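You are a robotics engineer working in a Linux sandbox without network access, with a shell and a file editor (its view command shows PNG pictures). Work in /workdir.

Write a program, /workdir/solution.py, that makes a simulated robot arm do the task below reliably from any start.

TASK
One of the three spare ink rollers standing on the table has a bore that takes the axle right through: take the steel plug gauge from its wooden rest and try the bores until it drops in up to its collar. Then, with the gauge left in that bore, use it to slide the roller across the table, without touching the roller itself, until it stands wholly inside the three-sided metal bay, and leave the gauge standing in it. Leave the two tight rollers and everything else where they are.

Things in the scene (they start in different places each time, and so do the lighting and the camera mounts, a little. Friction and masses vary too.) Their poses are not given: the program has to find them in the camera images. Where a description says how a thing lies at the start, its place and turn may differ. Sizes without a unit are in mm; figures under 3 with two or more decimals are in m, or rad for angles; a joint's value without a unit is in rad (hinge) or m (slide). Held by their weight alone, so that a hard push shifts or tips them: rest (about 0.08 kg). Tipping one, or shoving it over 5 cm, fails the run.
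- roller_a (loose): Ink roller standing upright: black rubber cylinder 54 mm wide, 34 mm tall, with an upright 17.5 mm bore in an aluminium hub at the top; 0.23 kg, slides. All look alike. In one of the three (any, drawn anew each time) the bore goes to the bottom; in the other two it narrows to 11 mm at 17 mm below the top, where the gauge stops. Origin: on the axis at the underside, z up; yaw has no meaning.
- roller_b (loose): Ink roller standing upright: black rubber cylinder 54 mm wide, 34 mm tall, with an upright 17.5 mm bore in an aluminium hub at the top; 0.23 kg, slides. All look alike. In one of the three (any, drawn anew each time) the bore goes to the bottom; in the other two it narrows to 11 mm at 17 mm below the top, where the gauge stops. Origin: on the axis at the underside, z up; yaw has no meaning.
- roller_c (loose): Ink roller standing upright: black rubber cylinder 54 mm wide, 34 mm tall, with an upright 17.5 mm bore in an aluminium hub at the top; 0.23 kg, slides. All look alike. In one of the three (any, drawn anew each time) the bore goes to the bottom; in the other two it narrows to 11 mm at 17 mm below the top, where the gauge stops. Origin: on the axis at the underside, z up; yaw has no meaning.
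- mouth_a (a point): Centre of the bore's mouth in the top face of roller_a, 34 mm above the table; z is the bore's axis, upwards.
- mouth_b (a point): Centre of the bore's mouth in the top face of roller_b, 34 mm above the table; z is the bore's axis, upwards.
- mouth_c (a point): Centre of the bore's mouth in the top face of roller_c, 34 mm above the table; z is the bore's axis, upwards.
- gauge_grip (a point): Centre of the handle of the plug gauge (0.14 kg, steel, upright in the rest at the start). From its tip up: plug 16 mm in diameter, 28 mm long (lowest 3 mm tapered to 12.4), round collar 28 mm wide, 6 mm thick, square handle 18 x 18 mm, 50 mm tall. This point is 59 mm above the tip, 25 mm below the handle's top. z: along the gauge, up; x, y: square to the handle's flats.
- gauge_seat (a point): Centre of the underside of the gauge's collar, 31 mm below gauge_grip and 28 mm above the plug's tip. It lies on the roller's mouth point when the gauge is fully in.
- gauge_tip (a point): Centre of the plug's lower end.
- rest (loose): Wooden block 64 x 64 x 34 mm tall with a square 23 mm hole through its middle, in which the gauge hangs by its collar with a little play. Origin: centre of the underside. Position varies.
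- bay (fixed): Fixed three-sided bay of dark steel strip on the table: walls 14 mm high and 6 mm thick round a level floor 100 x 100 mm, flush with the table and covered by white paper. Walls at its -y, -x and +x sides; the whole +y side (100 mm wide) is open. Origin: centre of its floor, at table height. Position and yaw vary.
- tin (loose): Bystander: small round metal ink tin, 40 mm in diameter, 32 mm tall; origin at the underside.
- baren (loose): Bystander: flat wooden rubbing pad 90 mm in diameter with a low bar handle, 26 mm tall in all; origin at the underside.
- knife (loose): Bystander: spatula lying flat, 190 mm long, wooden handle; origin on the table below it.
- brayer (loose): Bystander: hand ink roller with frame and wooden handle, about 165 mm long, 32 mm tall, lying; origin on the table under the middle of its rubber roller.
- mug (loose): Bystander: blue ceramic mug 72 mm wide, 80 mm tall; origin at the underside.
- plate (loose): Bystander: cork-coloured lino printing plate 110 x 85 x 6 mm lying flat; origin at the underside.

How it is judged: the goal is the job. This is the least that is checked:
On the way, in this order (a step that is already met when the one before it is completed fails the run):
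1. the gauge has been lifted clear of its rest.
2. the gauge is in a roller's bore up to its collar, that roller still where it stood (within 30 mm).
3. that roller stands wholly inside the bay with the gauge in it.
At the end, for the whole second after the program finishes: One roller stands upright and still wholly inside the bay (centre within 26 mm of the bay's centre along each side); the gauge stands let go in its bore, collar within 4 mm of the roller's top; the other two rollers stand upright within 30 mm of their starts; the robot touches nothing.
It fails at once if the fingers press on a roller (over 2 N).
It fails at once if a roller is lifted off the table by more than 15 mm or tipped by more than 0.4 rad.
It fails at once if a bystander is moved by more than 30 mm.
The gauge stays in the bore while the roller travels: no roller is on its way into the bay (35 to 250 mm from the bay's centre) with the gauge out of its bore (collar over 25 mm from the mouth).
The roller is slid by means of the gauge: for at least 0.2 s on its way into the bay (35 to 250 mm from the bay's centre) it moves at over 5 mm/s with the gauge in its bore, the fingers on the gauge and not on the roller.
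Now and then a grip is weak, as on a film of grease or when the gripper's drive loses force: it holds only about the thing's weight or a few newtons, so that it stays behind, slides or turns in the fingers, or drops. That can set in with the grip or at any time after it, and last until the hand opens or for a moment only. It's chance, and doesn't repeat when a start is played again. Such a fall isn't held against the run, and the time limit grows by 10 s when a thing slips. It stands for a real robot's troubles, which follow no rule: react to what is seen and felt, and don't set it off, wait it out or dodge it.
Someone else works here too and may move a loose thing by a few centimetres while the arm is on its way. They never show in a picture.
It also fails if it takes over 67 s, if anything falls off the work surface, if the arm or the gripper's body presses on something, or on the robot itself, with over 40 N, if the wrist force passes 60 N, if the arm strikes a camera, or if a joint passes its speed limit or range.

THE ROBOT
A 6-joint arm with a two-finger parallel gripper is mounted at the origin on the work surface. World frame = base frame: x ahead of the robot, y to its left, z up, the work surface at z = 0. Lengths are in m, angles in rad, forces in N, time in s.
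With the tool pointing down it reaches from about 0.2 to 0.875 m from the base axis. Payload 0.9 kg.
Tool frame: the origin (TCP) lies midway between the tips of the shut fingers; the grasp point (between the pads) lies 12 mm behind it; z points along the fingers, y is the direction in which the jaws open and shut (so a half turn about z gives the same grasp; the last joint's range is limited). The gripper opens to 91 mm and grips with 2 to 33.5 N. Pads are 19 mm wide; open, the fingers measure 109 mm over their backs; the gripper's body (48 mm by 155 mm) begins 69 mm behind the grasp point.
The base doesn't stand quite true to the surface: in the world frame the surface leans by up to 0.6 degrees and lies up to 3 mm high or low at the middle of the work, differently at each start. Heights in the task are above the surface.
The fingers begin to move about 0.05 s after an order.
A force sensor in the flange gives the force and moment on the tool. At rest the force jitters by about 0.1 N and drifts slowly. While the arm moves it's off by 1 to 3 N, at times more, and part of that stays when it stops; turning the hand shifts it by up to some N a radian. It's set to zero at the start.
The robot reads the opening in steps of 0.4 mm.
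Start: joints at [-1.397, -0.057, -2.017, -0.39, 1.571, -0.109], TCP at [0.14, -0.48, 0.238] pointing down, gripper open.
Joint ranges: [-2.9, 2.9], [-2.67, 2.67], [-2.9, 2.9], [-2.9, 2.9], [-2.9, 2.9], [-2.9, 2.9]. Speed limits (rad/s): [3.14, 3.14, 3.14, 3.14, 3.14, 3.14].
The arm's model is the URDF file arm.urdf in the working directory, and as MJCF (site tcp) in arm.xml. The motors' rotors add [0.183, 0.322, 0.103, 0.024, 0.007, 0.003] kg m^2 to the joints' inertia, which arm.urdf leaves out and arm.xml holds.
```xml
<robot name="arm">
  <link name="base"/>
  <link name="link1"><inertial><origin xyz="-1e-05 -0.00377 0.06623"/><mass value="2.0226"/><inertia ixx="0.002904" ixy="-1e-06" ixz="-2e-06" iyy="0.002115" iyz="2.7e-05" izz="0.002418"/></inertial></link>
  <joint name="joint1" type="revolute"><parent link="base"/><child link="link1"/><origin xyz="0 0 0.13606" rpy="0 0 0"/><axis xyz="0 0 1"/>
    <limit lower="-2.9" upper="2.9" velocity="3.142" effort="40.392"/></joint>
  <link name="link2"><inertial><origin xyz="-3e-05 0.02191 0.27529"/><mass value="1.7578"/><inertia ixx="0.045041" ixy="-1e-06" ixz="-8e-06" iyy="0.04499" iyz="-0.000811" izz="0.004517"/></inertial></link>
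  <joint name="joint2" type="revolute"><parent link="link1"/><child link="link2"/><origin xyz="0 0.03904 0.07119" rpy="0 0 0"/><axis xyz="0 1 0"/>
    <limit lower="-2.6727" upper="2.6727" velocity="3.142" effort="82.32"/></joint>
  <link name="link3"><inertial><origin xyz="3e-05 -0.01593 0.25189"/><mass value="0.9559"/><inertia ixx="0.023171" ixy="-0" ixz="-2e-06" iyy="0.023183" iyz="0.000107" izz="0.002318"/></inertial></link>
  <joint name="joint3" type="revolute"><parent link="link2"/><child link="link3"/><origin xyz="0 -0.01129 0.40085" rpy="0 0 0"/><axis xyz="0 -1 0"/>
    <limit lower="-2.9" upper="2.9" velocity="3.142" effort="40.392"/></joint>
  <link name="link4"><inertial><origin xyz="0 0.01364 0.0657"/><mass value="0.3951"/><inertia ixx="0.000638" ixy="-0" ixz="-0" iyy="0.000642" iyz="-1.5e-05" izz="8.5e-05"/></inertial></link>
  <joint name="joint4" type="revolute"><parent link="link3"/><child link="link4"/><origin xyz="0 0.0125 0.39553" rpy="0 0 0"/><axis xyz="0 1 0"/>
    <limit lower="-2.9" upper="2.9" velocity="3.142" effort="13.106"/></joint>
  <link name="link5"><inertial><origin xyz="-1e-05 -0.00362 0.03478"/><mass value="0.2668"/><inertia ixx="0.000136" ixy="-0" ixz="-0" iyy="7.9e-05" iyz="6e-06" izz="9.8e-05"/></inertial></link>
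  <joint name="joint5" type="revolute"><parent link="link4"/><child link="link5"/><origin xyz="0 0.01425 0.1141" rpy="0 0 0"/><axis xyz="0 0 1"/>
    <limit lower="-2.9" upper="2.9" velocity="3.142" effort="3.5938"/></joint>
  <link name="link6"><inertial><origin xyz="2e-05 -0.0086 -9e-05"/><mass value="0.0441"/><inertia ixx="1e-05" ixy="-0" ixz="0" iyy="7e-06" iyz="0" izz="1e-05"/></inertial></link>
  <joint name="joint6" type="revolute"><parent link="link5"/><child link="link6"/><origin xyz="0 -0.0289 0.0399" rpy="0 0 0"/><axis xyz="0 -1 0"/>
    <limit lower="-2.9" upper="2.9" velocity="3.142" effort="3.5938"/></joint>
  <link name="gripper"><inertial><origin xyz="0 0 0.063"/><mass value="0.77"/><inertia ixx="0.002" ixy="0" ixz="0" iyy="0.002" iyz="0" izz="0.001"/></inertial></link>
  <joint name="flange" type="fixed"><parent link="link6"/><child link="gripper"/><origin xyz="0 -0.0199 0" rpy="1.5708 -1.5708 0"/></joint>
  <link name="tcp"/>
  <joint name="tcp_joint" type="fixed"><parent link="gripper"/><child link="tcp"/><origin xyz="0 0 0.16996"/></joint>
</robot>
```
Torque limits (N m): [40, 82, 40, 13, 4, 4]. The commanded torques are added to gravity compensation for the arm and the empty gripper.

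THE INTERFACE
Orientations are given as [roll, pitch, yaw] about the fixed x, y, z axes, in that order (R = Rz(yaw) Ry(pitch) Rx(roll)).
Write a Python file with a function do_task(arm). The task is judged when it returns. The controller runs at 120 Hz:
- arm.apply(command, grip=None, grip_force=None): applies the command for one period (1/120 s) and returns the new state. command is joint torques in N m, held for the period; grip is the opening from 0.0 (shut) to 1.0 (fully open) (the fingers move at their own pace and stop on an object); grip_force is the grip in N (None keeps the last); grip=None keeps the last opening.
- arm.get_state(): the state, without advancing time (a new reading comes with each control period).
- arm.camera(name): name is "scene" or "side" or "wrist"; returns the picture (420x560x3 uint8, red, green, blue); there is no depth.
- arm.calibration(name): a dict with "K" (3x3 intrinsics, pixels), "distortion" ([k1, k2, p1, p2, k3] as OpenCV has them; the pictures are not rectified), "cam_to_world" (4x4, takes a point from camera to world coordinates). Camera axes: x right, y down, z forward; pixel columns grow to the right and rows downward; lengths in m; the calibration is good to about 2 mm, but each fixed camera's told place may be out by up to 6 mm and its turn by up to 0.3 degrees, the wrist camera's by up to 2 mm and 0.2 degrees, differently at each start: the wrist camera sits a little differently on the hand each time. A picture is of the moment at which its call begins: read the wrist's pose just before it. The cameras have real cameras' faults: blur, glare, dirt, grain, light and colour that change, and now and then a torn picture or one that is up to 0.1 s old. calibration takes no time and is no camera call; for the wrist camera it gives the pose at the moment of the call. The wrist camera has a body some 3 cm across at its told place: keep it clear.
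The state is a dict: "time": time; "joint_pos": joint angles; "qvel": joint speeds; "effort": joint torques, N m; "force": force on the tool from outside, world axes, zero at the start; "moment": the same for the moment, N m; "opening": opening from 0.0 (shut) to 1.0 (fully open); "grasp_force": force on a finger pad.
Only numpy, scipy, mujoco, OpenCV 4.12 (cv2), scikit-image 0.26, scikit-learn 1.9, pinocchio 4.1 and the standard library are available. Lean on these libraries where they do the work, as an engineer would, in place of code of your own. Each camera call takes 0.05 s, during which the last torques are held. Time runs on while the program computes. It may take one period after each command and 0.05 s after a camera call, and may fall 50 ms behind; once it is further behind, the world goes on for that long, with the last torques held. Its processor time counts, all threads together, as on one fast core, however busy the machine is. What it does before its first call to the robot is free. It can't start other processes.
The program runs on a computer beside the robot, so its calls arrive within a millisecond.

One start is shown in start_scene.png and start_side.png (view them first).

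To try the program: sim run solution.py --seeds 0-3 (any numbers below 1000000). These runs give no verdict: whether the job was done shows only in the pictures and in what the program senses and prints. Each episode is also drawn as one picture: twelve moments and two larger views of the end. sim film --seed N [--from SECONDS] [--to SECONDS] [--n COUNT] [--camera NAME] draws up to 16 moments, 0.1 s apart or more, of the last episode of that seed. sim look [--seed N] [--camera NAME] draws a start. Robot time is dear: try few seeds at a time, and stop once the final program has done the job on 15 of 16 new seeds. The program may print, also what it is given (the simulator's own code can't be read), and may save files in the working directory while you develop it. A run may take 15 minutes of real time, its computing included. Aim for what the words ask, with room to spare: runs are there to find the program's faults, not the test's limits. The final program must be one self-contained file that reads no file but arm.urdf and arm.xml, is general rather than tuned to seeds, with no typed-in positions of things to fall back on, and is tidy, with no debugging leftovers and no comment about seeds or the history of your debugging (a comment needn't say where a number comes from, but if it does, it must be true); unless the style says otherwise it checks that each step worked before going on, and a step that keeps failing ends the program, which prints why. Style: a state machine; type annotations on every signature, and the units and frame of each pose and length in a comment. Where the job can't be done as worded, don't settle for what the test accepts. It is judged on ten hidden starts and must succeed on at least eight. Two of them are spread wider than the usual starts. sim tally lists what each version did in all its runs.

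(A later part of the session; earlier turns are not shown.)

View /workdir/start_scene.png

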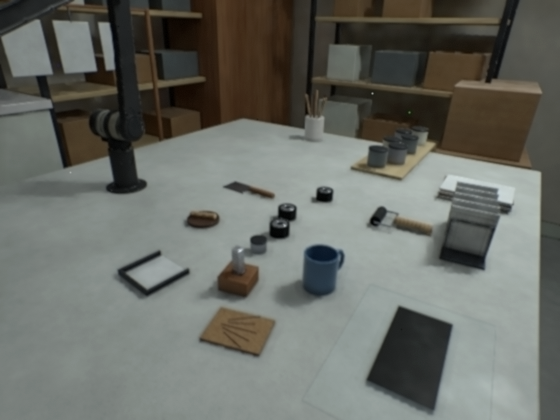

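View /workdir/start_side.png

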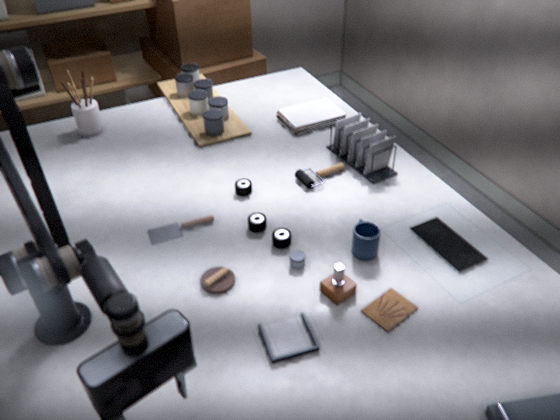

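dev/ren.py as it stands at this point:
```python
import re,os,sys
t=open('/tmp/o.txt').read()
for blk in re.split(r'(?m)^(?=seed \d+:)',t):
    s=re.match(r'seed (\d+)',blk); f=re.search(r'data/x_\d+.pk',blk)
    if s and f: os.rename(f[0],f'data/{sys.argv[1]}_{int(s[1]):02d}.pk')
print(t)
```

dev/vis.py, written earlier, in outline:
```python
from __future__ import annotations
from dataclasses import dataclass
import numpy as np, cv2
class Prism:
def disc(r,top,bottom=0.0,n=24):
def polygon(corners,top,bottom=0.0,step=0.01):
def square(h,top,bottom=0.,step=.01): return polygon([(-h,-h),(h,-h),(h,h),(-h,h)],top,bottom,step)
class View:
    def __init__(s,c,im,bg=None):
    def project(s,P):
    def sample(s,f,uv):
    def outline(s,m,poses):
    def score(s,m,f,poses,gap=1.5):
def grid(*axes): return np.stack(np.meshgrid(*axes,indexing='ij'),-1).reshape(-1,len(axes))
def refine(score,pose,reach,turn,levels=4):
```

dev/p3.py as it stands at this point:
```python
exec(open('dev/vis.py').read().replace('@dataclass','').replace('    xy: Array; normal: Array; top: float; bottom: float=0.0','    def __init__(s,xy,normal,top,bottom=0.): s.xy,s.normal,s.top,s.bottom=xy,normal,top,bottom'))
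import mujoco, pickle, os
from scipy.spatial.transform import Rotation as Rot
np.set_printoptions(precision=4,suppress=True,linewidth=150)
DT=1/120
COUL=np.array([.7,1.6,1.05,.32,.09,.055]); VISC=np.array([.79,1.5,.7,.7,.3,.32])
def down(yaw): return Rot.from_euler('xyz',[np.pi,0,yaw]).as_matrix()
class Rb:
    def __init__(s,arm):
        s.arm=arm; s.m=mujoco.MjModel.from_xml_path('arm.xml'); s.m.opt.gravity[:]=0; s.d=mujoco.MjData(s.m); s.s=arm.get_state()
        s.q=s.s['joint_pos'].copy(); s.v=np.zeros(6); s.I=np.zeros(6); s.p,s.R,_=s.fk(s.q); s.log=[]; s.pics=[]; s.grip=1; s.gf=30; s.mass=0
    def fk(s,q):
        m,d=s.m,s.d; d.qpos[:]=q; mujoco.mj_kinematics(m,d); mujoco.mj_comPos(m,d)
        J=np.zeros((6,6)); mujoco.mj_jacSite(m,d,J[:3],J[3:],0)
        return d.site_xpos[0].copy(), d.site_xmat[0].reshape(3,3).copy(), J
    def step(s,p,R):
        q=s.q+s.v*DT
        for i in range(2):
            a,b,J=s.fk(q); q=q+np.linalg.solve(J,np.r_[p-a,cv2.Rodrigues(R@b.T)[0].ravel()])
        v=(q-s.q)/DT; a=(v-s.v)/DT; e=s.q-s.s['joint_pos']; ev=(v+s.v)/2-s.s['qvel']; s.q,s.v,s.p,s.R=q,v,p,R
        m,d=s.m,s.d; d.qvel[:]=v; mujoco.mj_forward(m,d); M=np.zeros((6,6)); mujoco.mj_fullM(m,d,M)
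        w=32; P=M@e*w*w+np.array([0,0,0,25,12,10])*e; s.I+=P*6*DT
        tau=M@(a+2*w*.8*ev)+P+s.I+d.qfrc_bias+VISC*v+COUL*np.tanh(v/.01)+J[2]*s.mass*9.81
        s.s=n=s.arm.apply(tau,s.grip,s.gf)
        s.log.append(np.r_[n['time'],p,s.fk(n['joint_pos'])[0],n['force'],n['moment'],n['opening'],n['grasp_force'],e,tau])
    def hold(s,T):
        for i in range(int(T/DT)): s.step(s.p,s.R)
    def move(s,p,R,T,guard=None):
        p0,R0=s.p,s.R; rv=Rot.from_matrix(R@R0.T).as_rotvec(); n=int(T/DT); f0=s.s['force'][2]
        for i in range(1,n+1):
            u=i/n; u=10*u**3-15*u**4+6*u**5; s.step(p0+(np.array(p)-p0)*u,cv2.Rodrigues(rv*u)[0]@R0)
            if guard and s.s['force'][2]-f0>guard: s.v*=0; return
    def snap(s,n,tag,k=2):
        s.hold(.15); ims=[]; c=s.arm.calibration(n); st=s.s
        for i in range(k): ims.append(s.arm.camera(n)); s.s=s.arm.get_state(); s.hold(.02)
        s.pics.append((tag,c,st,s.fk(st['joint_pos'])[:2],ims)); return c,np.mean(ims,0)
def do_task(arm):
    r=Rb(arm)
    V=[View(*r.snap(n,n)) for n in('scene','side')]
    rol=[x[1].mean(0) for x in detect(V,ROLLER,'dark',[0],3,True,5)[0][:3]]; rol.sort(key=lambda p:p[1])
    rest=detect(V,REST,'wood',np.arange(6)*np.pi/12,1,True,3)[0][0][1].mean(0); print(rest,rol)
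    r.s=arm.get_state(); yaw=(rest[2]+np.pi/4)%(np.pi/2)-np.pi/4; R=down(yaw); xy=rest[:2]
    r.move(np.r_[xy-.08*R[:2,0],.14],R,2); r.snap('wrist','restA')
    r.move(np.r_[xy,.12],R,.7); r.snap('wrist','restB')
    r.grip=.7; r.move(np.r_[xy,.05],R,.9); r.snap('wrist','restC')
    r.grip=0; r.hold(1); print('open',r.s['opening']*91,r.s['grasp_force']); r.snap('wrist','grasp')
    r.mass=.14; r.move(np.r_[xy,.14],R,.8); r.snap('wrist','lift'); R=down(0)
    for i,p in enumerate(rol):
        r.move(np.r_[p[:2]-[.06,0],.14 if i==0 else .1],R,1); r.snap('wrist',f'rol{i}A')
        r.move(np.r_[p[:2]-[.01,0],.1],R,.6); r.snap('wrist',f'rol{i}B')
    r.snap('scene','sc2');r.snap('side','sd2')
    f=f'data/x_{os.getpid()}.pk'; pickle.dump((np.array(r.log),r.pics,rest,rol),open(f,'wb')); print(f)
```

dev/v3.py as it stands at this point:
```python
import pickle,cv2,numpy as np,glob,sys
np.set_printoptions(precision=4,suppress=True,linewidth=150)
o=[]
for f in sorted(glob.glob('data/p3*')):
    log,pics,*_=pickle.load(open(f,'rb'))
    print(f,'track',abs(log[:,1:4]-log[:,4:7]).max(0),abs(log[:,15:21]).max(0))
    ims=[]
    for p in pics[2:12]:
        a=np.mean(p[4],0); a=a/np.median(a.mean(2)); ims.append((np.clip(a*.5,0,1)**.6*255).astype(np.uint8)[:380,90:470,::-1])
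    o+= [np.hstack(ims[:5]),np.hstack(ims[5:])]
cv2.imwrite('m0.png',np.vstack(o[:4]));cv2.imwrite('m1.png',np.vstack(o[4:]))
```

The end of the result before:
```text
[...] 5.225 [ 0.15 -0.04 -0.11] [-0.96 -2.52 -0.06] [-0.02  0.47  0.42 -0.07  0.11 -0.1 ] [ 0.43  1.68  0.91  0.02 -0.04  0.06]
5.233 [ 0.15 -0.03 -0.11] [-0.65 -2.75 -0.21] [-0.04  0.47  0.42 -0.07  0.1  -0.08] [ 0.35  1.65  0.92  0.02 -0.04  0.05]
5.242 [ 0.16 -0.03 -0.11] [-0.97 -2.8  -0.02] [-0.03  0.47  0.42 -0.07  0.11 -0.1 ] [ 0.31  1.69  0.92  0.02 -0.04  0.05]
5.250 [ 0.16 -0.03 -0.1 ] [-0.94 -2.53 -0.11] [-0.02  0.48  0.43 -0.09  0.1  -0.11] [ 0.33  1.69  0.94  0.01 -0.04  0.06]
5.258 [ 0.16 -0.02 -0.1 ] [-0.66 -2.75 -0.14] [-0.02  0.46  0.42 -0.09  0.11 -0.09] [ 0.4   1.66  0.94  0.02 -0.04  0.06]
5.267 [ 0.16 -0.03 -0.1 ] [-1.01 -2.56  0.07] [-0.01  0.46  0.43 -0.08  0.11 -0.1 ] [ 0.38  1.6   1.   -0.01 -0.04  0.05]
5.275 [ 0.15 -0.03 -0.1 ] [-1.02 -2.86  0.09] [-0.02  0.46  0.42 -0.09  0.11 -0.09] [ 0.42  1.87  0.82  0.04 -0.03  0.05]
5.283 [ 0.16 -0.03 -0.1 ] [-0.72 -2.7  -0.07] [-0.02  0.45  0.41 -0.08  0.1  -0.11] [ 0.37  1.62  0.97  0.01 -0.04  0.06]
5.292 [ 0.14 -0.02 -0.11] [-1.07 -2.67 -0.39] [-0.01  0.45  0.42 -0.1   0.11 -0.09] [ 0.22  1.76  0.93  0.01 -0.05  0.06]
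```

```bash
cd /workdir; sed -i 's/w=32; P=/w=25; P=/; s/a+2\*w\*.8\*ev/a+30*ev/; s/s.I+=P\*6\*DT/s.I+=P*5*DT/; s/np.r_\[xy,.05\]/np.r_[xy,.046]/' dev/p3.py; sim run dev/p3.py --seeds 3,8,12,16 > /tmp/o.txt; python dev/ren.py p3; sed -i "s/glob.glob('data\/p3\*')/[f'data\/p3_{i:02d}.pk' for i in (3,8,12,16)]/" dev/v3.py; python dev/v3.py
```

View /workdir/m0.png

View /workdir/m1.png

```text
seed 3: ran (15.81 s, 0.06 s of it while the program computed)
  peaks (forces smoothed over 0.04 s; joint_speed as a share of its limit): {'wrist_N': 2.69, 'joint_speed': 0.43}
  printed:
    [ 0.6865 -0.1065  0.118 ] [array([0.5024, 0.0057, 0.    ]), array([0.5416, 0.128 , 0.    ]), array([0.5839, 0.2566, 0.    ])]
    open 17.868655406887473 29.997248947620392
    data/x_7312.pk
seed 8: ran (15.81 s, 0.06 s of it while the program computed)
  peaks (forces smoothed over 0.04 s; joint_speed as a share of its limit): {'wrist_N': 2.75, 'joint_speed': 0.33}
  printed:
    [ 0.6044 -0.1585 -0.058 ] [array([0.5422, 0.0197, 0.    ]), array([0.587 , 0.1549, 0.    ]), array([0.5533, 0.2579, 0.    ])]
    open 17.868655406887473 29.988084733486176
    data/x_7310.pk
seed 12: ran (15.81 s, 0.06 s of it while the program computed)
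  peaks (forces smoothed over 0.04 s; joint_speed as a share of its limit): {'wrist_N': 2.75, 'joint_speed': 0.44}
  printed:
    [ 0.6934 -0.1458  0.3238] [array([0.5761, 0.1115, 0.    ]), array([0.565 , 0.2058, 0.    ]), array([0.5694, 0.3765, 0.    ])]
    open 18.240919061197634 29.39572513103485
    data/x_7313.pk
seed 16: ran (15.81 s, 0.06 s of it while the program computed)
  peaks (forces smoothed over 0.04 s; joint_speed as a share of its limit): {'wrist_N': 2.76, 'joint_speed': 0.29}
  printed:
    [ 0.6567 -0.238   0.1058] [array([0.6284, 0.0139, 0.    ]), array([0.6392, 0.1146, 0.    ]), array([0.6483, 0.2982, 0.    ])]
    open 19.729973678438256 28.085835936362855
    data/x_7311.pk
seed 3 drawn, picture: /workdir/pics/film_31_3.png
seed 8 drawn, picture: /workdir/pics/film_31_8.png
seed 12 drawn, picture: /workdir/pics/film_31_12.png
seed 16 drawn, picture: /workdir/pics/film_31_16.png
4 run

data/p3_03.pk track [0.0017 0.0026 0.0023] [0.0022 0.0038 0.0021 0.0085 0.007  0.0045]
data/p3_08.pk track [0.0012 0.0024 0.0021] [0.0028 0.004  0.0021 0.0081 0.0067 0.0049]
data/p3_12.pk track [0.0018 0.0035 0.0023] [0.0029 0.0036 0.0022 0.0078 0.0072 0.0057]
data/p3_16.pk track [0.0012 0.0027 0.0024] [0.0025 0.0042 0.0022 0.0086 0.0073 0.0038]
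```

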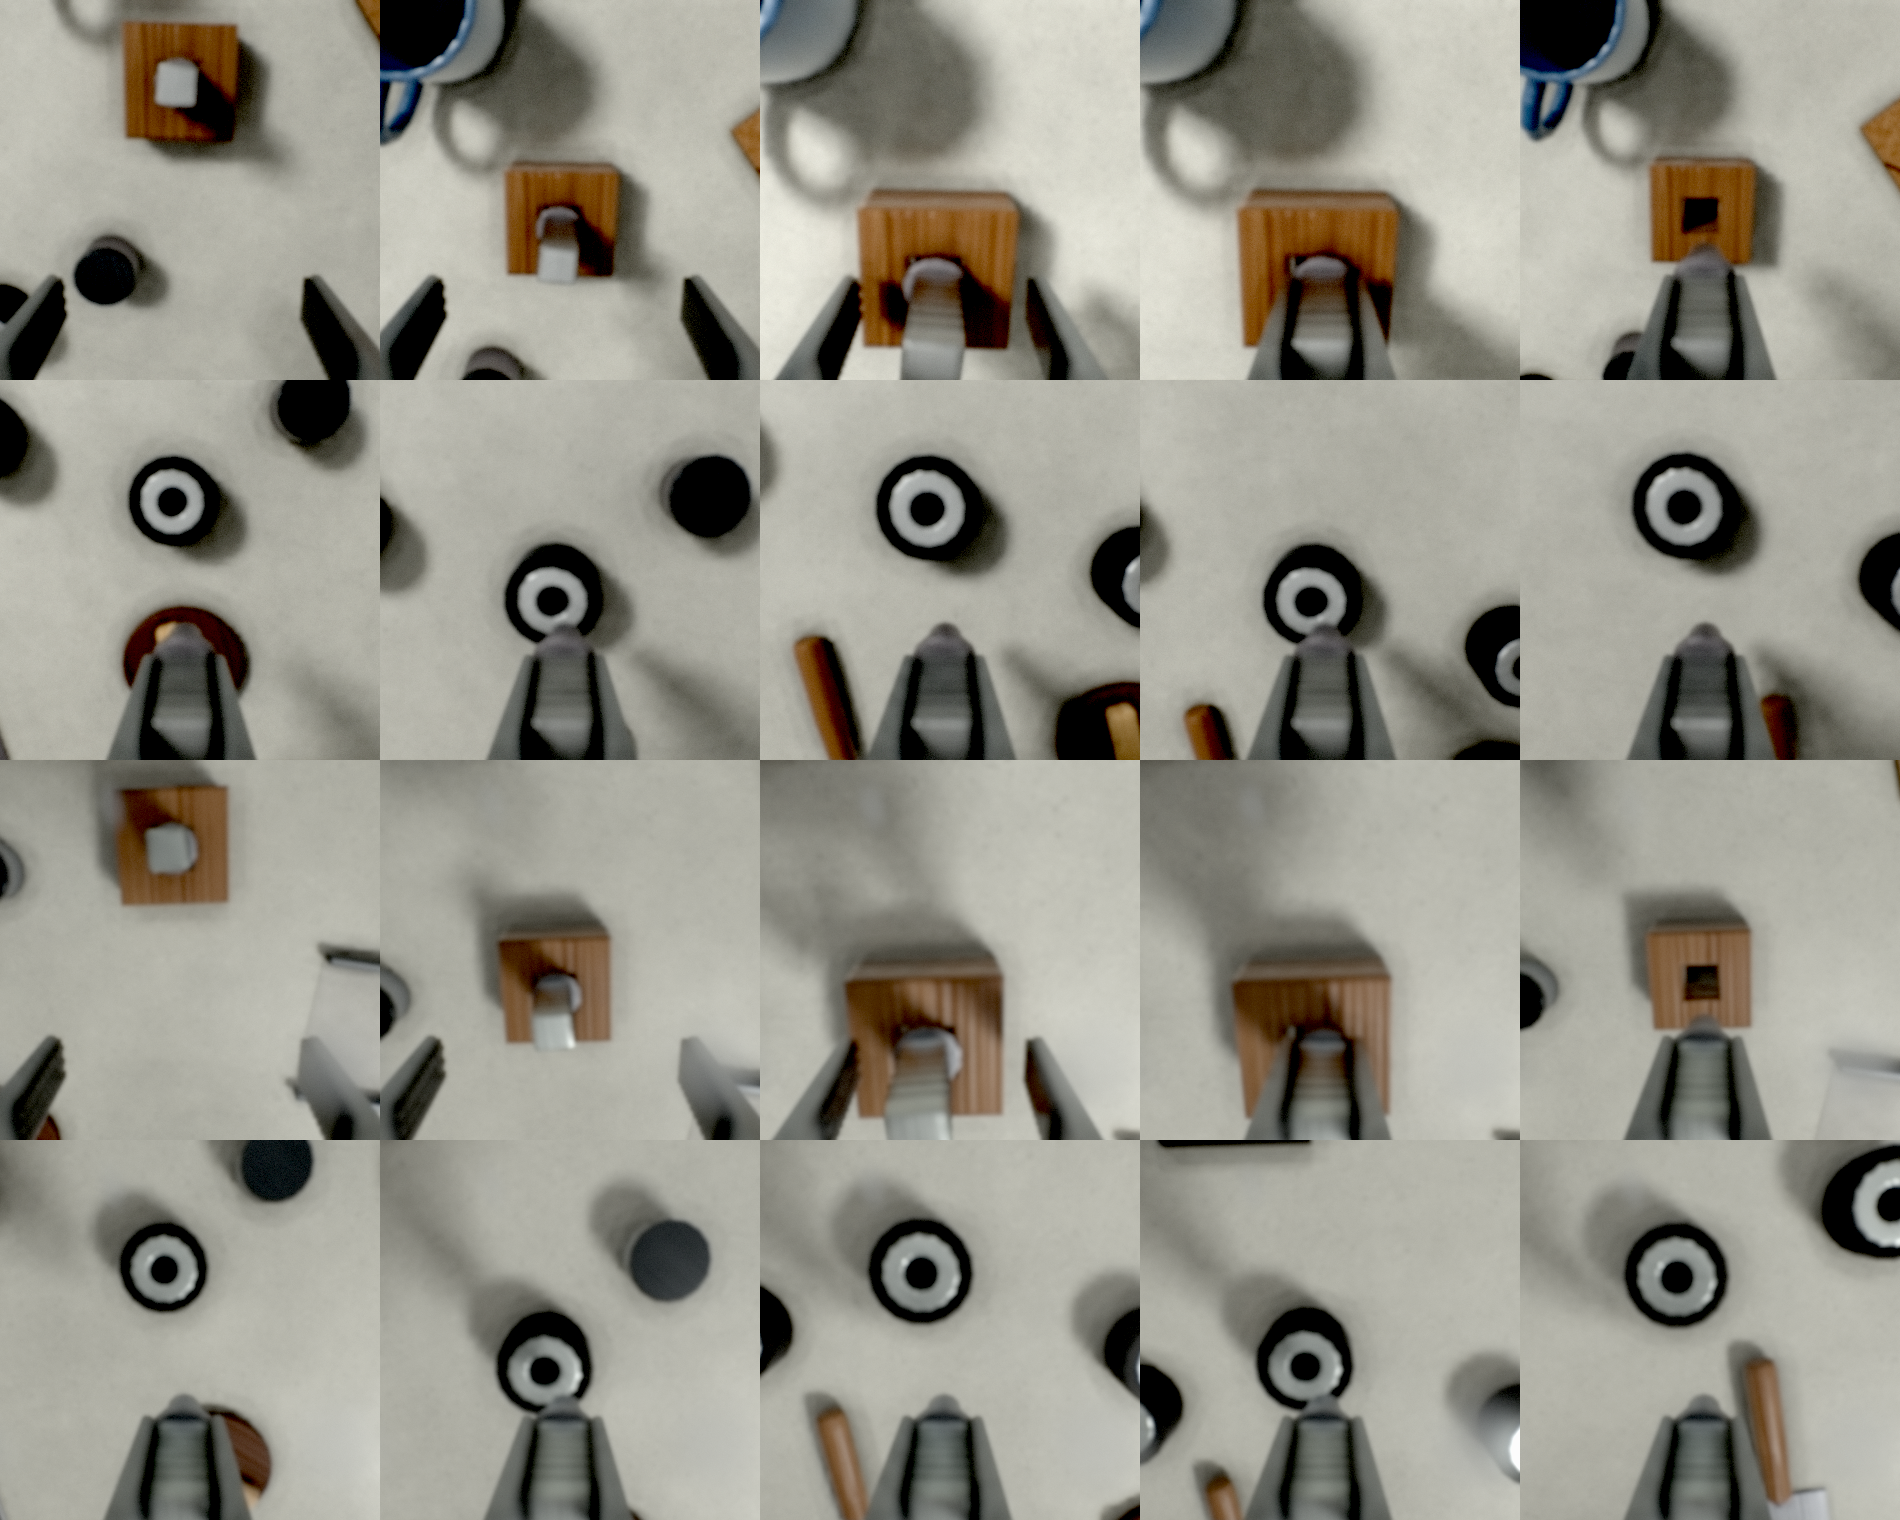

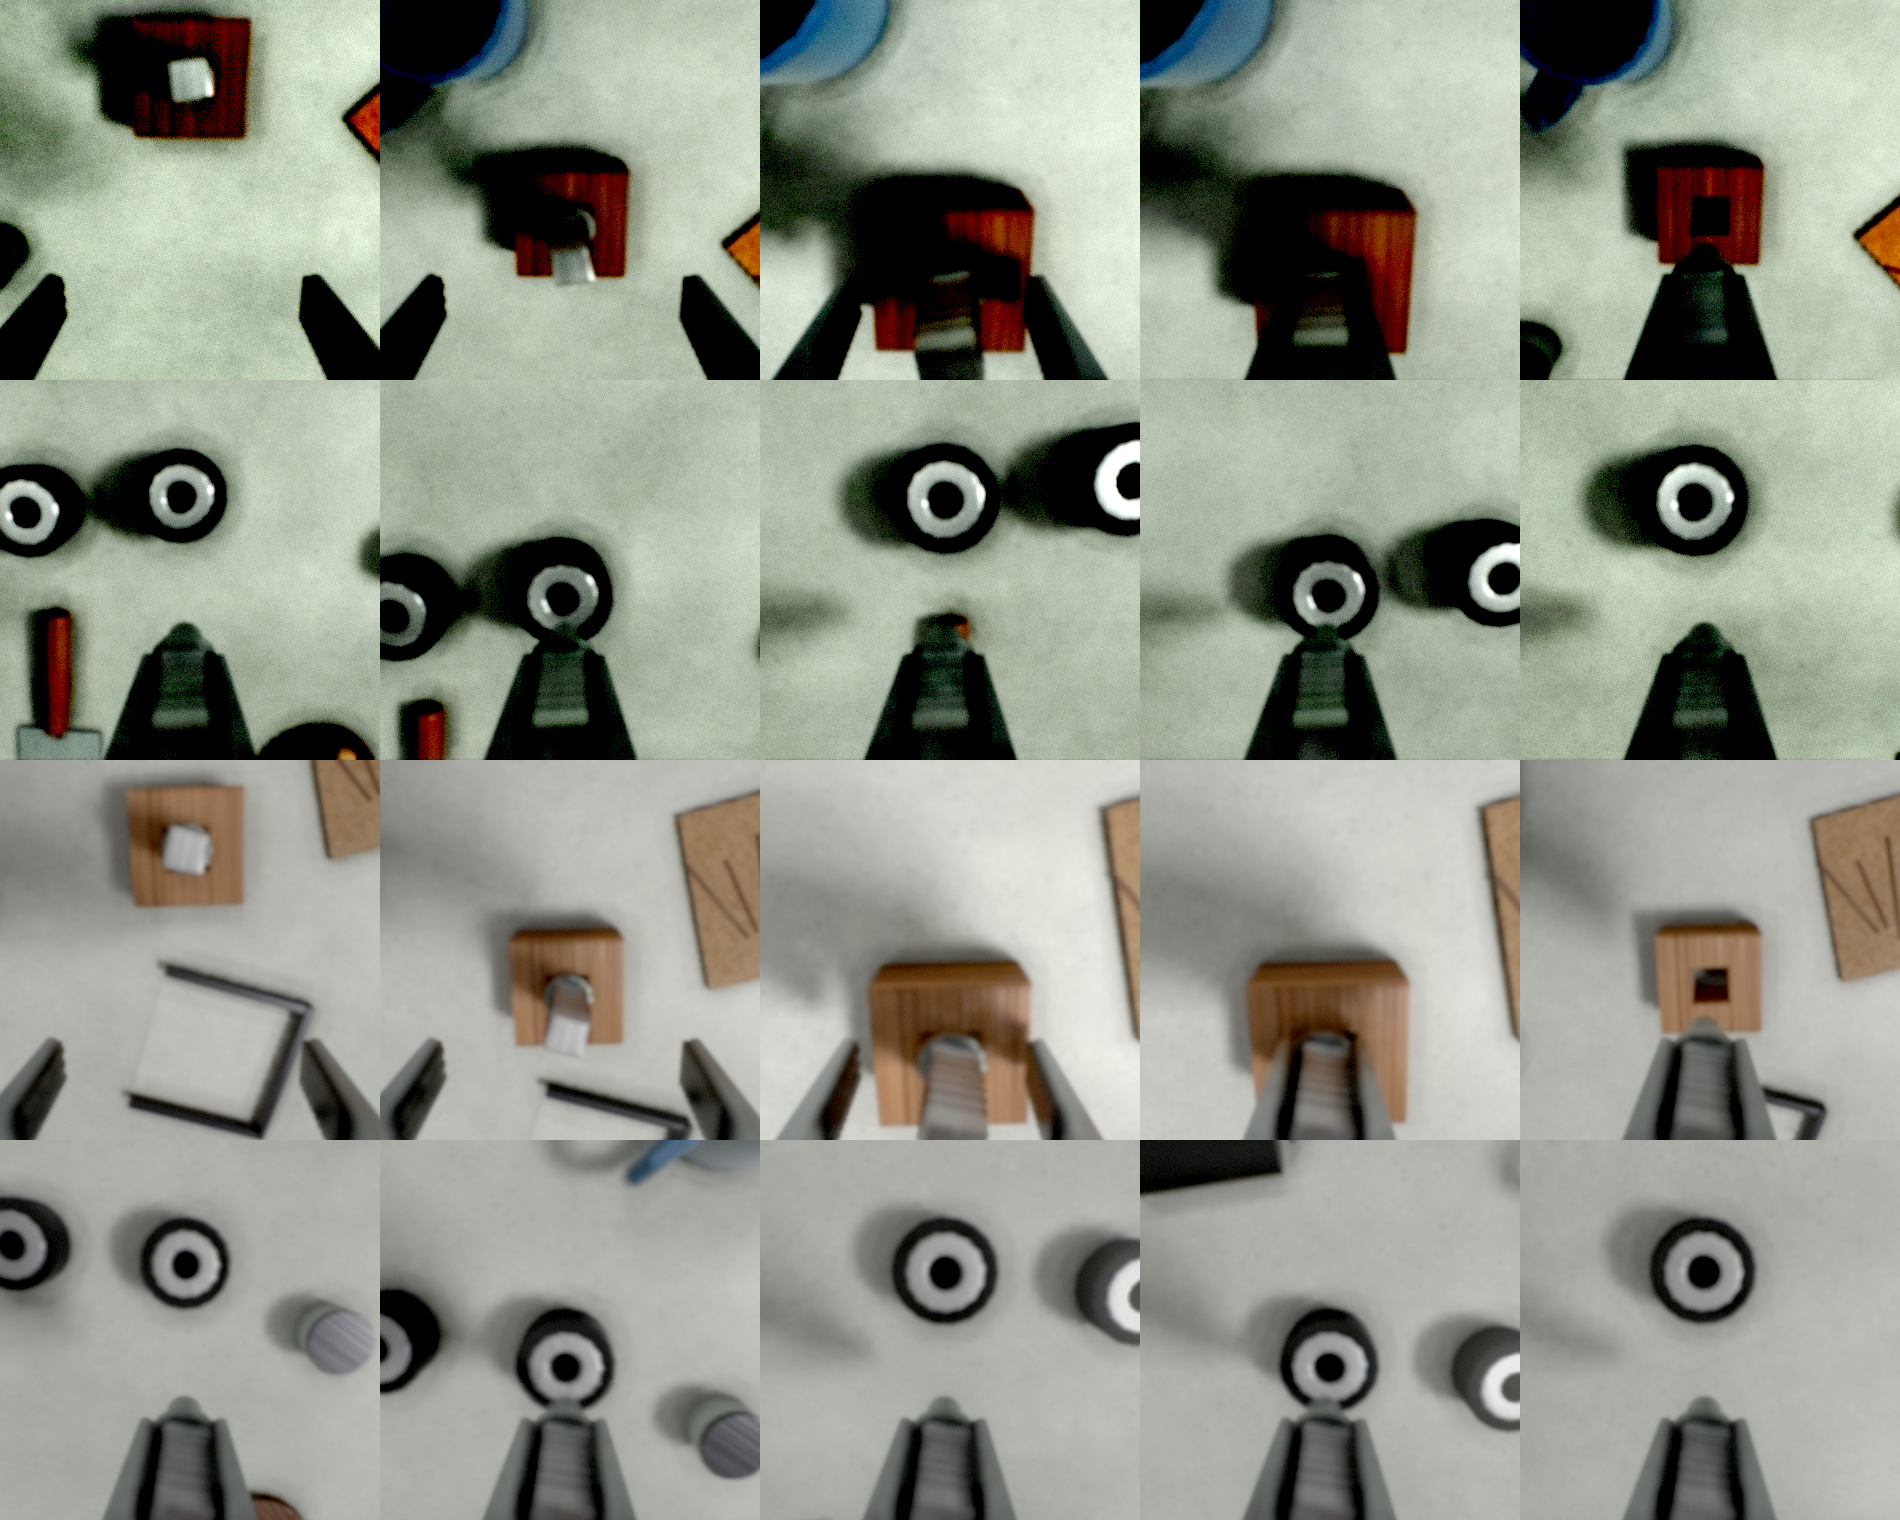

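```bash
cd /workdir; cat > dev/t2.py <<'E'
import sys,pickle,glob,time; sys.path.insert(0,'dev')
from vis import *
np.set_printoptions(precision=2,suppress=True,linewidth=150)
def WV(p):
    v=View(p[1],np.mean(p[4],0)); im=v.im
    g=im.mean(2); v.f['light']=np.sqrt(np.clip(g/np.median(g),0,1.3)); v.f['shade']=-v.f['light']
    b=im[...,1:].min(2); v.f['steel']=np.sqrt(np.clip(b/np.median(b),0,1.3)); v.p,v.Rt=p[3]; return v
def hub(v,G,z,r=.0185): return (v.score(disc(r,z,z),'light',G)+v.score(disc(.00875,z,z),'shade',G))/2
def tip(v,x,y,dz=0):
    a=np.linspace(-1.1,1.1,15); best=[]
    P=v.p+v.Rt@np.array([0,0,.034+dz]); yaw=np.arctan2(v.Rt[1,0],v.Rt[0,0])
    m=Prism(.008*np.c_[np.cos(a),np.sin(a)],np.c_[np.cos(a),np.sin(a)],0,0)
    return m,P,yaw
for f in sorted(glob.glob('data/p3*')):
    log,pics,rest,rol=pickle.load(open(f,'rb')); P={p[0]:p for p in pics}; print(f)
    v=WV(P['restA']); H=square(.009,.09,.09,.003)
    G=rest+grid(np.arange(-.02,.02,.001),np.arange(-.02,.02,.001),np.arange(-.7,.8,.1)); s=v.score(H,'steel',G,2.5)
    h,sc=refine(lambda G:v.score(H,'steel',G),G[s.argmax()],.0015,.1,3)
    pg,Rg=P['grasp'][3]; off=Rg.T@(np.r_[h[:2],0]-pg)
    print(' handle',sc.round(2),'dyaw',np.degrees((h[2]-rest[2]+np.pi/4)%(np.pi/2)-np.pi/4).round(1),'in hand',off[:2]*1e3,'open',P['grasp'][2]['opening']*91, 'hang',pg[2].round(4))
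    for i in range(3):
        A,B=WV(P[f'rol{i}A']),WV(P[f'rol{i}B']); G=rol[i]+grid(np.arange(-.02,.02,.001),np.arange(-.02,.02,.001),[0])
        a,sa=refine(lambda G:hub(A,G,.034),G[hub(A,G,.034).argmax()],.001,0,3); b,sb=refine(lambda G:hub(B,G,.034),G[hub(B,G,.034).argmax()],.001,0,3)
        rs=np.arange(.016,.021,.00025); rb=rs[np.argmax([hub(A,a[None],.034,r)[0] for r in rs])]
        m,T,yaw=tip(A,0,0); hang=pg[2]-.006-.003; z=A.p[2]-hang; m.top=m.bottom=z; T=A.p+A.Rt[:,2]*hang
        G=np.r_[T[:2],yaw]+grid(np.arange(-.012,.012,.0005),np.arange(-.005,.005,.0005),[0]); t,st=refine(lambda G:A.score(m,'shade',G),G[A.score(m,'shade',G).argmax()],.0005,0,2)
        print('  hub',sa.round(2),sb.round(2),'r',rb.round(4),'A-coarse',(a-rol[i])[:2]*1e3,'B-A',(b-a)[:2]*1e3,'| tip',(A.Rt.T@(np.r_[t[:2],z]-T))[:2]*1e3,st.round(2))
E
python dev/t2.py; python - <<'E'
import pickle,numpy as np
np.set_printoptions(precision=2,suppress=True,linewidth=200)
log,pics,*_=pickle.load(open('data/p3_16.pk','rb'))
for l in log[(log[:,0]>4.3)&(log[:,0]<9.3)][::8]: print(f'{l[0]:.3f}',(l[1:4]-l[4:7])*1000,l[7:10],l[10:13],l[13]*91,l[14])
E
```

```text
data/p3_03.pk
 handle 0.43 dyaw -5.0 in hand [ 0.04 -2.51] open 17.868655406887473 hang 0.0462
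  hub 0.51 0.45 r 0.019 A-coarse [-0.59  7.05] B-A [ 1.2  -0.25] | tip [10.9   1.92] 0.28
  hub 0.49 0.46 r 0.019 A-coarse [-0.77  7.56] B-A [ 0.92 -0.03] | tip [1.27 1.23] 0.33
  hub 0.46 0.46 r 0.0193 A-coarse [0.33 8.8 ] B-A [ 0.8  -0.47] | tip [1.33 1.17] 0.31
data/p3_05.pk
 handle 0.28 dyaw -13.2 in hand [3.59 2.06] open 20.474500987058565 hang 0.0501
  hub 0.4 0.36 r 0.0178 A-coarse [ 4.08 -4.39] B-A [1.05 0.19] | tip [3.99 1.61] 0.54
  hub 0.38 0.27 r 0.0178 A-coarse [ 3.69 -3.92] B-A [0.33 1.51] | tip [4.  1.6] 0.55
  hub 0.33 0.22 r 0.0178 A-coarse [ 3.47 -5.72] B-A [0.56 1.11] | tip [4.  1.6] 0.52
data/p3_08.pk
 handle 0.26 dyaw 5.0 in hand [-2.41 -6.5 ] open 17.868655406887473 hang 0.0462
  hub 0.41 0.38 r 0.0198 A-coarse [-5.76 10.41] B-A [0.63 0.05] | tip [-4.17  0.63] 0.25
  hub 0.39 0.39 r 0.0198 A-coarse [-3.13  9.8 ] B-A [0.55 0.07] | tip [-4.33  0.49] 0.25
  hub 0.37 0.36 r 0.02 A-coarse [-4.87 11.67] B-A [0.77 0.  ] | tip [-4.4   0.49] 0.25
data/p3_12.pk
 handle 0.48 dyaw 9.7 in hand [1.92 4.6 ] open 18.240919061197634 hang 0.0462
  hub 0.51 0.44 r 0.0185 A-coarse [ 2.47 -0.28] B-A [-0.39  0.53] | tip [1.56 1.  ] 0.47
  hub 0.51 0.47 r 0.019 A-coarse [ 4.19 -3.21] B-A [-0.19  0.49] | tip [7.   4.16] 0.36
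  hub 0.52 0.47 r 0.0188 A-coarse [3.87 1.95] B-A [-0.33  0.39] | tip [1.57 0.87] 0.46
data/p3_16.pk
 handle 0.3 dyaw -12.4 in hand [-3.04  2.9 ] open 19.729973678438256 hang 0.0462
  hub 0.38 0.36 r 0.02 A-coarse [-2.75 -2.61] B-A [-0.17 -0.03] | tip [-5.3   0.73] 0.26
  hub 0.36 0.36 r 0.02 A-coarse [-2.76 -3.03] B-A [-0.21 -0.39] | tip [-5.4   0.74] 0.23
  hub 0.37 0.38 r 0.02 A-coarse [-2.05 -2.25] B-A [0.   0.05] | tip [-5.37  0.73] 0.25
data/p3_21.pk
 handle 0.33 dyaw 2.4 in hand [9.01 5.37] open 17.868655406887473 hang 0.05
  hub 0.45 0.21 r 0.0183 A-coarse [ 9.61 -3.95] B-A [-1.15  2.09] | tip [7.76 1.19] 0.52
  hub 0.33 0.33 r 0.0178 A-coarse [ 9.47 -2.47] B-A [-0.65  0.67] | tip [7.83 1.17] 0.53
  hub 0.4 0.4 r 0.018 A-coarse [ 9.8  -2.85] B-A [-0.49  0.85] | tip [7.6  1.17] 0.52
4.308 [-0.38 -0.84  0.07] [2.48 1.93 0.99] [ 0.1  -0.1   0.02] 63.65708488703664 0.0
4.375 [-0.28 -0.7   0.03] [ 1.08  2.1  -0.21] [ 0.07 -0.09  0.02] 63.65708488703664 0.0
4.442 [-0.25 -0.64  0.01] [1.74 1.84 0.17] [ 0.08 -0.1   0.03] 63.65708488703664 0.0
4.508 [-0.49 -1.11 -0.03] [ 2.37  1.54 -0.24] [ 0.08 -0.09  0.01] 63.65708488703664 0.0
4.575 [ 0.07  0.15 -0.01] [ 2.55  1.8  -0.9 ] [ 0.09 -0.07  0.02] 63.65708488703664 0.0
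4.642 [ 0.62  1.47 -0.04] [ 1.14  1.59 -0.24] [ 0.08 -0.08  0.02] 63.65708488703664 0.0
4.708 [ 0.59  1.6  -0.11] [ 1.87  1.7  -0.34] [ 0.06 -0.08  0.03] 63.65708488703664 0.0
4.775 [-0.19 -0.25 -0.22] [1.74 2.22 0.01] [ 0.08 -0.07  0.02] 63.65708488703664 0.0
4.842 [-0.6  -1.36 -0.21] [ 2.24  1.88 -0.69] [ 0.1  -0.08  0.02] 63.65708488703664 0.0
4.908 [-0.46 -1.15 -0.23] [ 2.15  2.01 -0.42] [ 0.11 -0.09  0.01] 63.65708488703664 0.0
5.075 [ 0.57  1.67 -0.23] [ 2.15  2.34 -0.59] [ 0.1  -0.08  0.02] 63.65708488703664 0.0
5.142 [ 0.58  1.59 -0.24] [2.39 1.96 0.15] [ 0.09 -0.08  0.01] 63.284821232726486 0.0
5.208 [-0.49 -0.93 -0.26] [1.55 1.62 0.39] [ 0.09 -0.09  0.02] 56.58407545514368 0.0
5.275 [-0.6  -1.4  -0.28] [ 2.25  2.18 -0.21] [ 0.09 -0.08  0.02] 47.649747751699934 0.0
5.342 [-0.4  -0.87 -0.28] [2.07 2.46 0.12] [ 0.09 -0.09  0.02] 37.970892739635886 0.0
5.408 [ 0.09  0.39 -0.24] [ 2.06  1.73 -0.58] [ 0.07 -0.09  0.02] 27.919774073261678 0.0
5.475 [ 0.77  2.15 -0.27] [ 1.78  0.79 -0.16] [ 0.03 -0.01  0.02] 19.729973678438256 28.13180337004269
5.542 [ 0.42  1.23 -0.27] [2.   1.9  0.35] [ 0.04 -0.08  0.01] 19.729973678438256 28.08642234740546
5.608 [ 0.22  0.72 -0.27] [2.08 1.58 0.09] [ 0.03 -0.06  0.01] 19.729973678438256 28.084988238697406
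5.675 [ 0.18  0.61 -0.27] [2.09 1.68 0.17] [ 0.03 -0.06  0.03] 19.729973678438256 28.08515441342024
5.742 [ 0.13  0.45 -0.26] [2.11 1.58 0.32] [ 0.02 -0.07  0.03] 19.729973678438256 28.085098052106332
5.808 [ 0.1   0.37 -0.27] [2.04 1.35 0.18] [ 0.   -0.06  0.02] 19.729973678438256 28.08619117276976
5.875 [ 0.07  0.27 -0.25] [2.24 1.64 0.56] [ 0.01 -0.07  0.03] 19.729973678438256 28.087391148728784
5.942 [ 0.06  0.28 -0.26] [2.01 1.63 0.48] [ 0.02 -0.05  0.02] 19.729973678438256 28.08702062582597
6.008 [ 0.07  0.27 -0.24] [2.16 1.48 0.35] [-0.01 -0.09  0.03] 19.729973678438256 28.0904161487706
6.075 [ 0.06  0.2  -0.24] [2.11 1.4  0.78] [ 0.   -0.06  0.02] 19.729973678438256 28.085835936362855
6.142 [ 0.06  0.19 -0.24] [2.09 1.6  0.61] [-0.   -0.06  0.01] 19.729973678438256 28.092528062697966
6.208 [ 0.06  0.2  -0.25] [2.1  1.55 0.87] [-0.03 -0.09  0.03] 19.729973678438256 28.099282728508115
6.375 [ 0.03  0.16 -0.24] [1.63 1.5  1.32] [0.04 0.06 0.02] 19.729973678438256 28.05539317749208
6.442 [-0.02 -0.08  0.62] [ 2.12  1.43 -0.8 ] [ 0.04 -0.07  0.03] 19.729973678438256 28.091944806219544
6.508 [-0.66 -0.94  2.31] [ 3.14  1.51 -3.  ] [ 0.07 -0.14  0.03] 19.729973678438256 28.100958146096673
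6.575 [-0.67 -0.98  2.09] [ 1.01  1.88 -2.51] [ 0.08 -0.11  0.01] 19.729973678438256 28.098685646255035
6.642 [-0.52 -1.04  0.99] [ 2.23  2.06 -3.89] [ 0.06 -0.12  0.02] 19.729973678438256 28.09862814290682
6.708 [-0.45 -1.1   0.37] [ 1.53  2.33 -2.29] [ 0.1  -0.11  0.02] 19.729973678438256 28.098535824974533
6.775 [-0.28 -0.89  0.24] [ 2.34  0.44 -2.74] [ 0.09 -0.09  0.01] 19.729973678438256 28.09870452125324
6.842 [-0.15 -0.59  0.14] [ 2.72  1.71 -1.97] [ 0.08 -0.08  0.01] 19.729973678438256 28.09824937954545
6.908 [-0.13 -0.44  0.03] [ 2.7   1.49 -1.64] [ 0.1  -0.09  0.02] 19.729973678438256 28.098687258025166
6.975 [-0.16 -0.34 -0.04] [ 2.29  1.82 -1.12] [ 0.09 -0.11  0.03] 19.729973678438256 28.098567137494683
7.042 [-0.16 -0.24  0.03] [ 2.44  2.51 -2.35] [ 0.08 -0.1   0.02] 19.729973678438256 28.09865851420909
7.108 [-0.16 -0.18  0.09] [ 2.04  1.96 -1.73] [ 0.09 -0.11  0.03] 19.729973678438256 28.098728387849405
7.175 [-0.07 -0.18  0.36] [ 2.02  2.09 -2.49] [ 0.11 -0.1   0.02] 19.729973678438256 28.09662285639206
7.242 [-0.07 -0.17  0.34] [ 1.96  1.85 -2.39] [ 0.1  -0.09  0.04] 19.729973678438256 28.097155788273085
7.308 [-0.12 -0.15  0.26] [ 2.22  1.55 -2.04] [ 0.09 -0.11  0.03] 19.729973678438256 28.098967481637374
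7.475 [-0.12 -0.04  0.24] [ 1.98  1.54 -2.02] [ 0.09 -0.11  0.02] 19.729973678438256 28.099584491865244
7.542 [ 0.01  0.61 -0.06] [ 1.51  0.16 -2.11] [-0.02 -0.12  0.03] 19.729973678438256 28.100680746138096
7.608 [ 0.08  0.71 -0.31] [ 2.15 -0.63 -0.89] [-0.05 -0.14  0.04] 19.729973678438256 28.101040899928194
7.675 [ 0.07  0.38 -0.22] [ 2.99  1.31 -2.14] [-0.05 -0.14  0.03] 19.729973678438256 28.101873284904286
7.742 [ 0.08  0.13 -0.12] [ 4.96 -0.8  -3.35] [-0.01 -0.14  0.02] 19.729973678438256 28.10105996875791
7.808 [ 0.14 -0.   -0.08] [ 1.69  0.07 -3.25] [-0.01 -0.11  0.04] 19.729973678438256 28.100171517580748
7.875 [ 0.2  -0.07 -0.08] [ 2.72 -0.75 -1.37] [ 0.04 -0.12  0.02] 19.729973678438256 28.099842913798057
7.942 [ 0.23 -0.19 -0.07] [ 2.35  1.55 -3.76] [ 0.08 -0.1   0.02] 19.729973678438256 28.09856730775209
8.008 [ 0.16 -0.64 -0.06] [ 2.95  1.59 -2.38] [ 0.08 -0.07  0.01] 19.729973678438256 28.097547803772613
8.075 [-0.05 -2.01 -0.01] [ 2.49  2.96 -3.  ] [ 0.22 -0.06  0.02] 19.729973678438256 28.096895440248773
8.142 [ 0.16 -0.13 -0.02] [ 0.66  4.2  -1.96] [ 0.14 -0.04  0.02] 19.729973678438256 28.094625575467944
8.208 [ 0.1   0.36 -0.04] [ 2.79  1.33 -0.72] [ 0.17 -0.06  0.02] 19.729973678438256 28.095358604332432
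8.275 [0.02 0.09 0.01] [ 1.1   2.92 -2.34] [ 0.21 -0.05  0.02] 19.729973678438256 28.095074061420746
8.342 [-0.02  0.03  0.  ] [ 0.72  2.22 -1.19] [ 0.16 -0.06  0.02] 19.729973678438256 28.09631471405737
8.408 [-0.02  0.18  0.05] [ 1.9   1.66 -1.32] [ 0.11 -0.07  0.03] 19.729973678438256 28.095374206022825
8.475 [-0.06  0.56  0.04] [ 1.58  1.78 -2.09] [ 0.07 -0.07  0.02] 19.729973678438256 28.09732272173278
8.542 [-0.06  1.05  0.05] [ 1.99  1.44 -1.48] [ 0.09 -0.09  0.  ] 19.729973678438256 28.099332250712905
8.658 [0.01 2.27 0.04] [ 1.87  0.77 -1.51] [-0.02 -0.07  0.  ] 19.729973678438256 28.098463342466857
8.775 [ 0.04 -0.8  -0.12] [ 1.92  1.44 -1.42] [ 0.07 -0.04  0.02] 19.729973678438256 28.09444110986078
8.842 [ 0.33 -0.35 -0.46] [ 1.43  1.52 -1.47] [0.08 0.   0.01] 19.729973678438256 28.090937032538932
8.908 [ 0.13 -0.98 -0.3 ] [ 1.32  0.91 -0.83] [ 0.08 -0.04  0.01] 19.729973678438256 28.093801313079894
8.975 [-0.03  0.02 -0.08] [ 1.93  0.91 -2.59] [ 0.08 -0.04  0.01] 19.729973678438256 28.0964149555075
9.042 [-0.1   1.44 -0.03] [ 3.46  2.6  -1.75] [ 0.09 -0.09  0.01] 19.729973678438256 28.099412207084242
9.108 [-0.13  1.73 -0.06] [ 2.68  2.78 -0.9 ] [ 0.03 -0.12  0.  ] 19.729973678438256 28.102794624574017
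9.175 [-0.1  -0.16 -0.09] [ 2.25  1.9  -2.07] [ 0.08 -0.12  0.01] 19.729973678438256 28.103605389478616
9.242 [-0.02 -1.38 -0.12] [ 2.21  1.76 -2.92] [ 0.08 -0.15  0.01] 19.729973678438256 28.103768483852036
```

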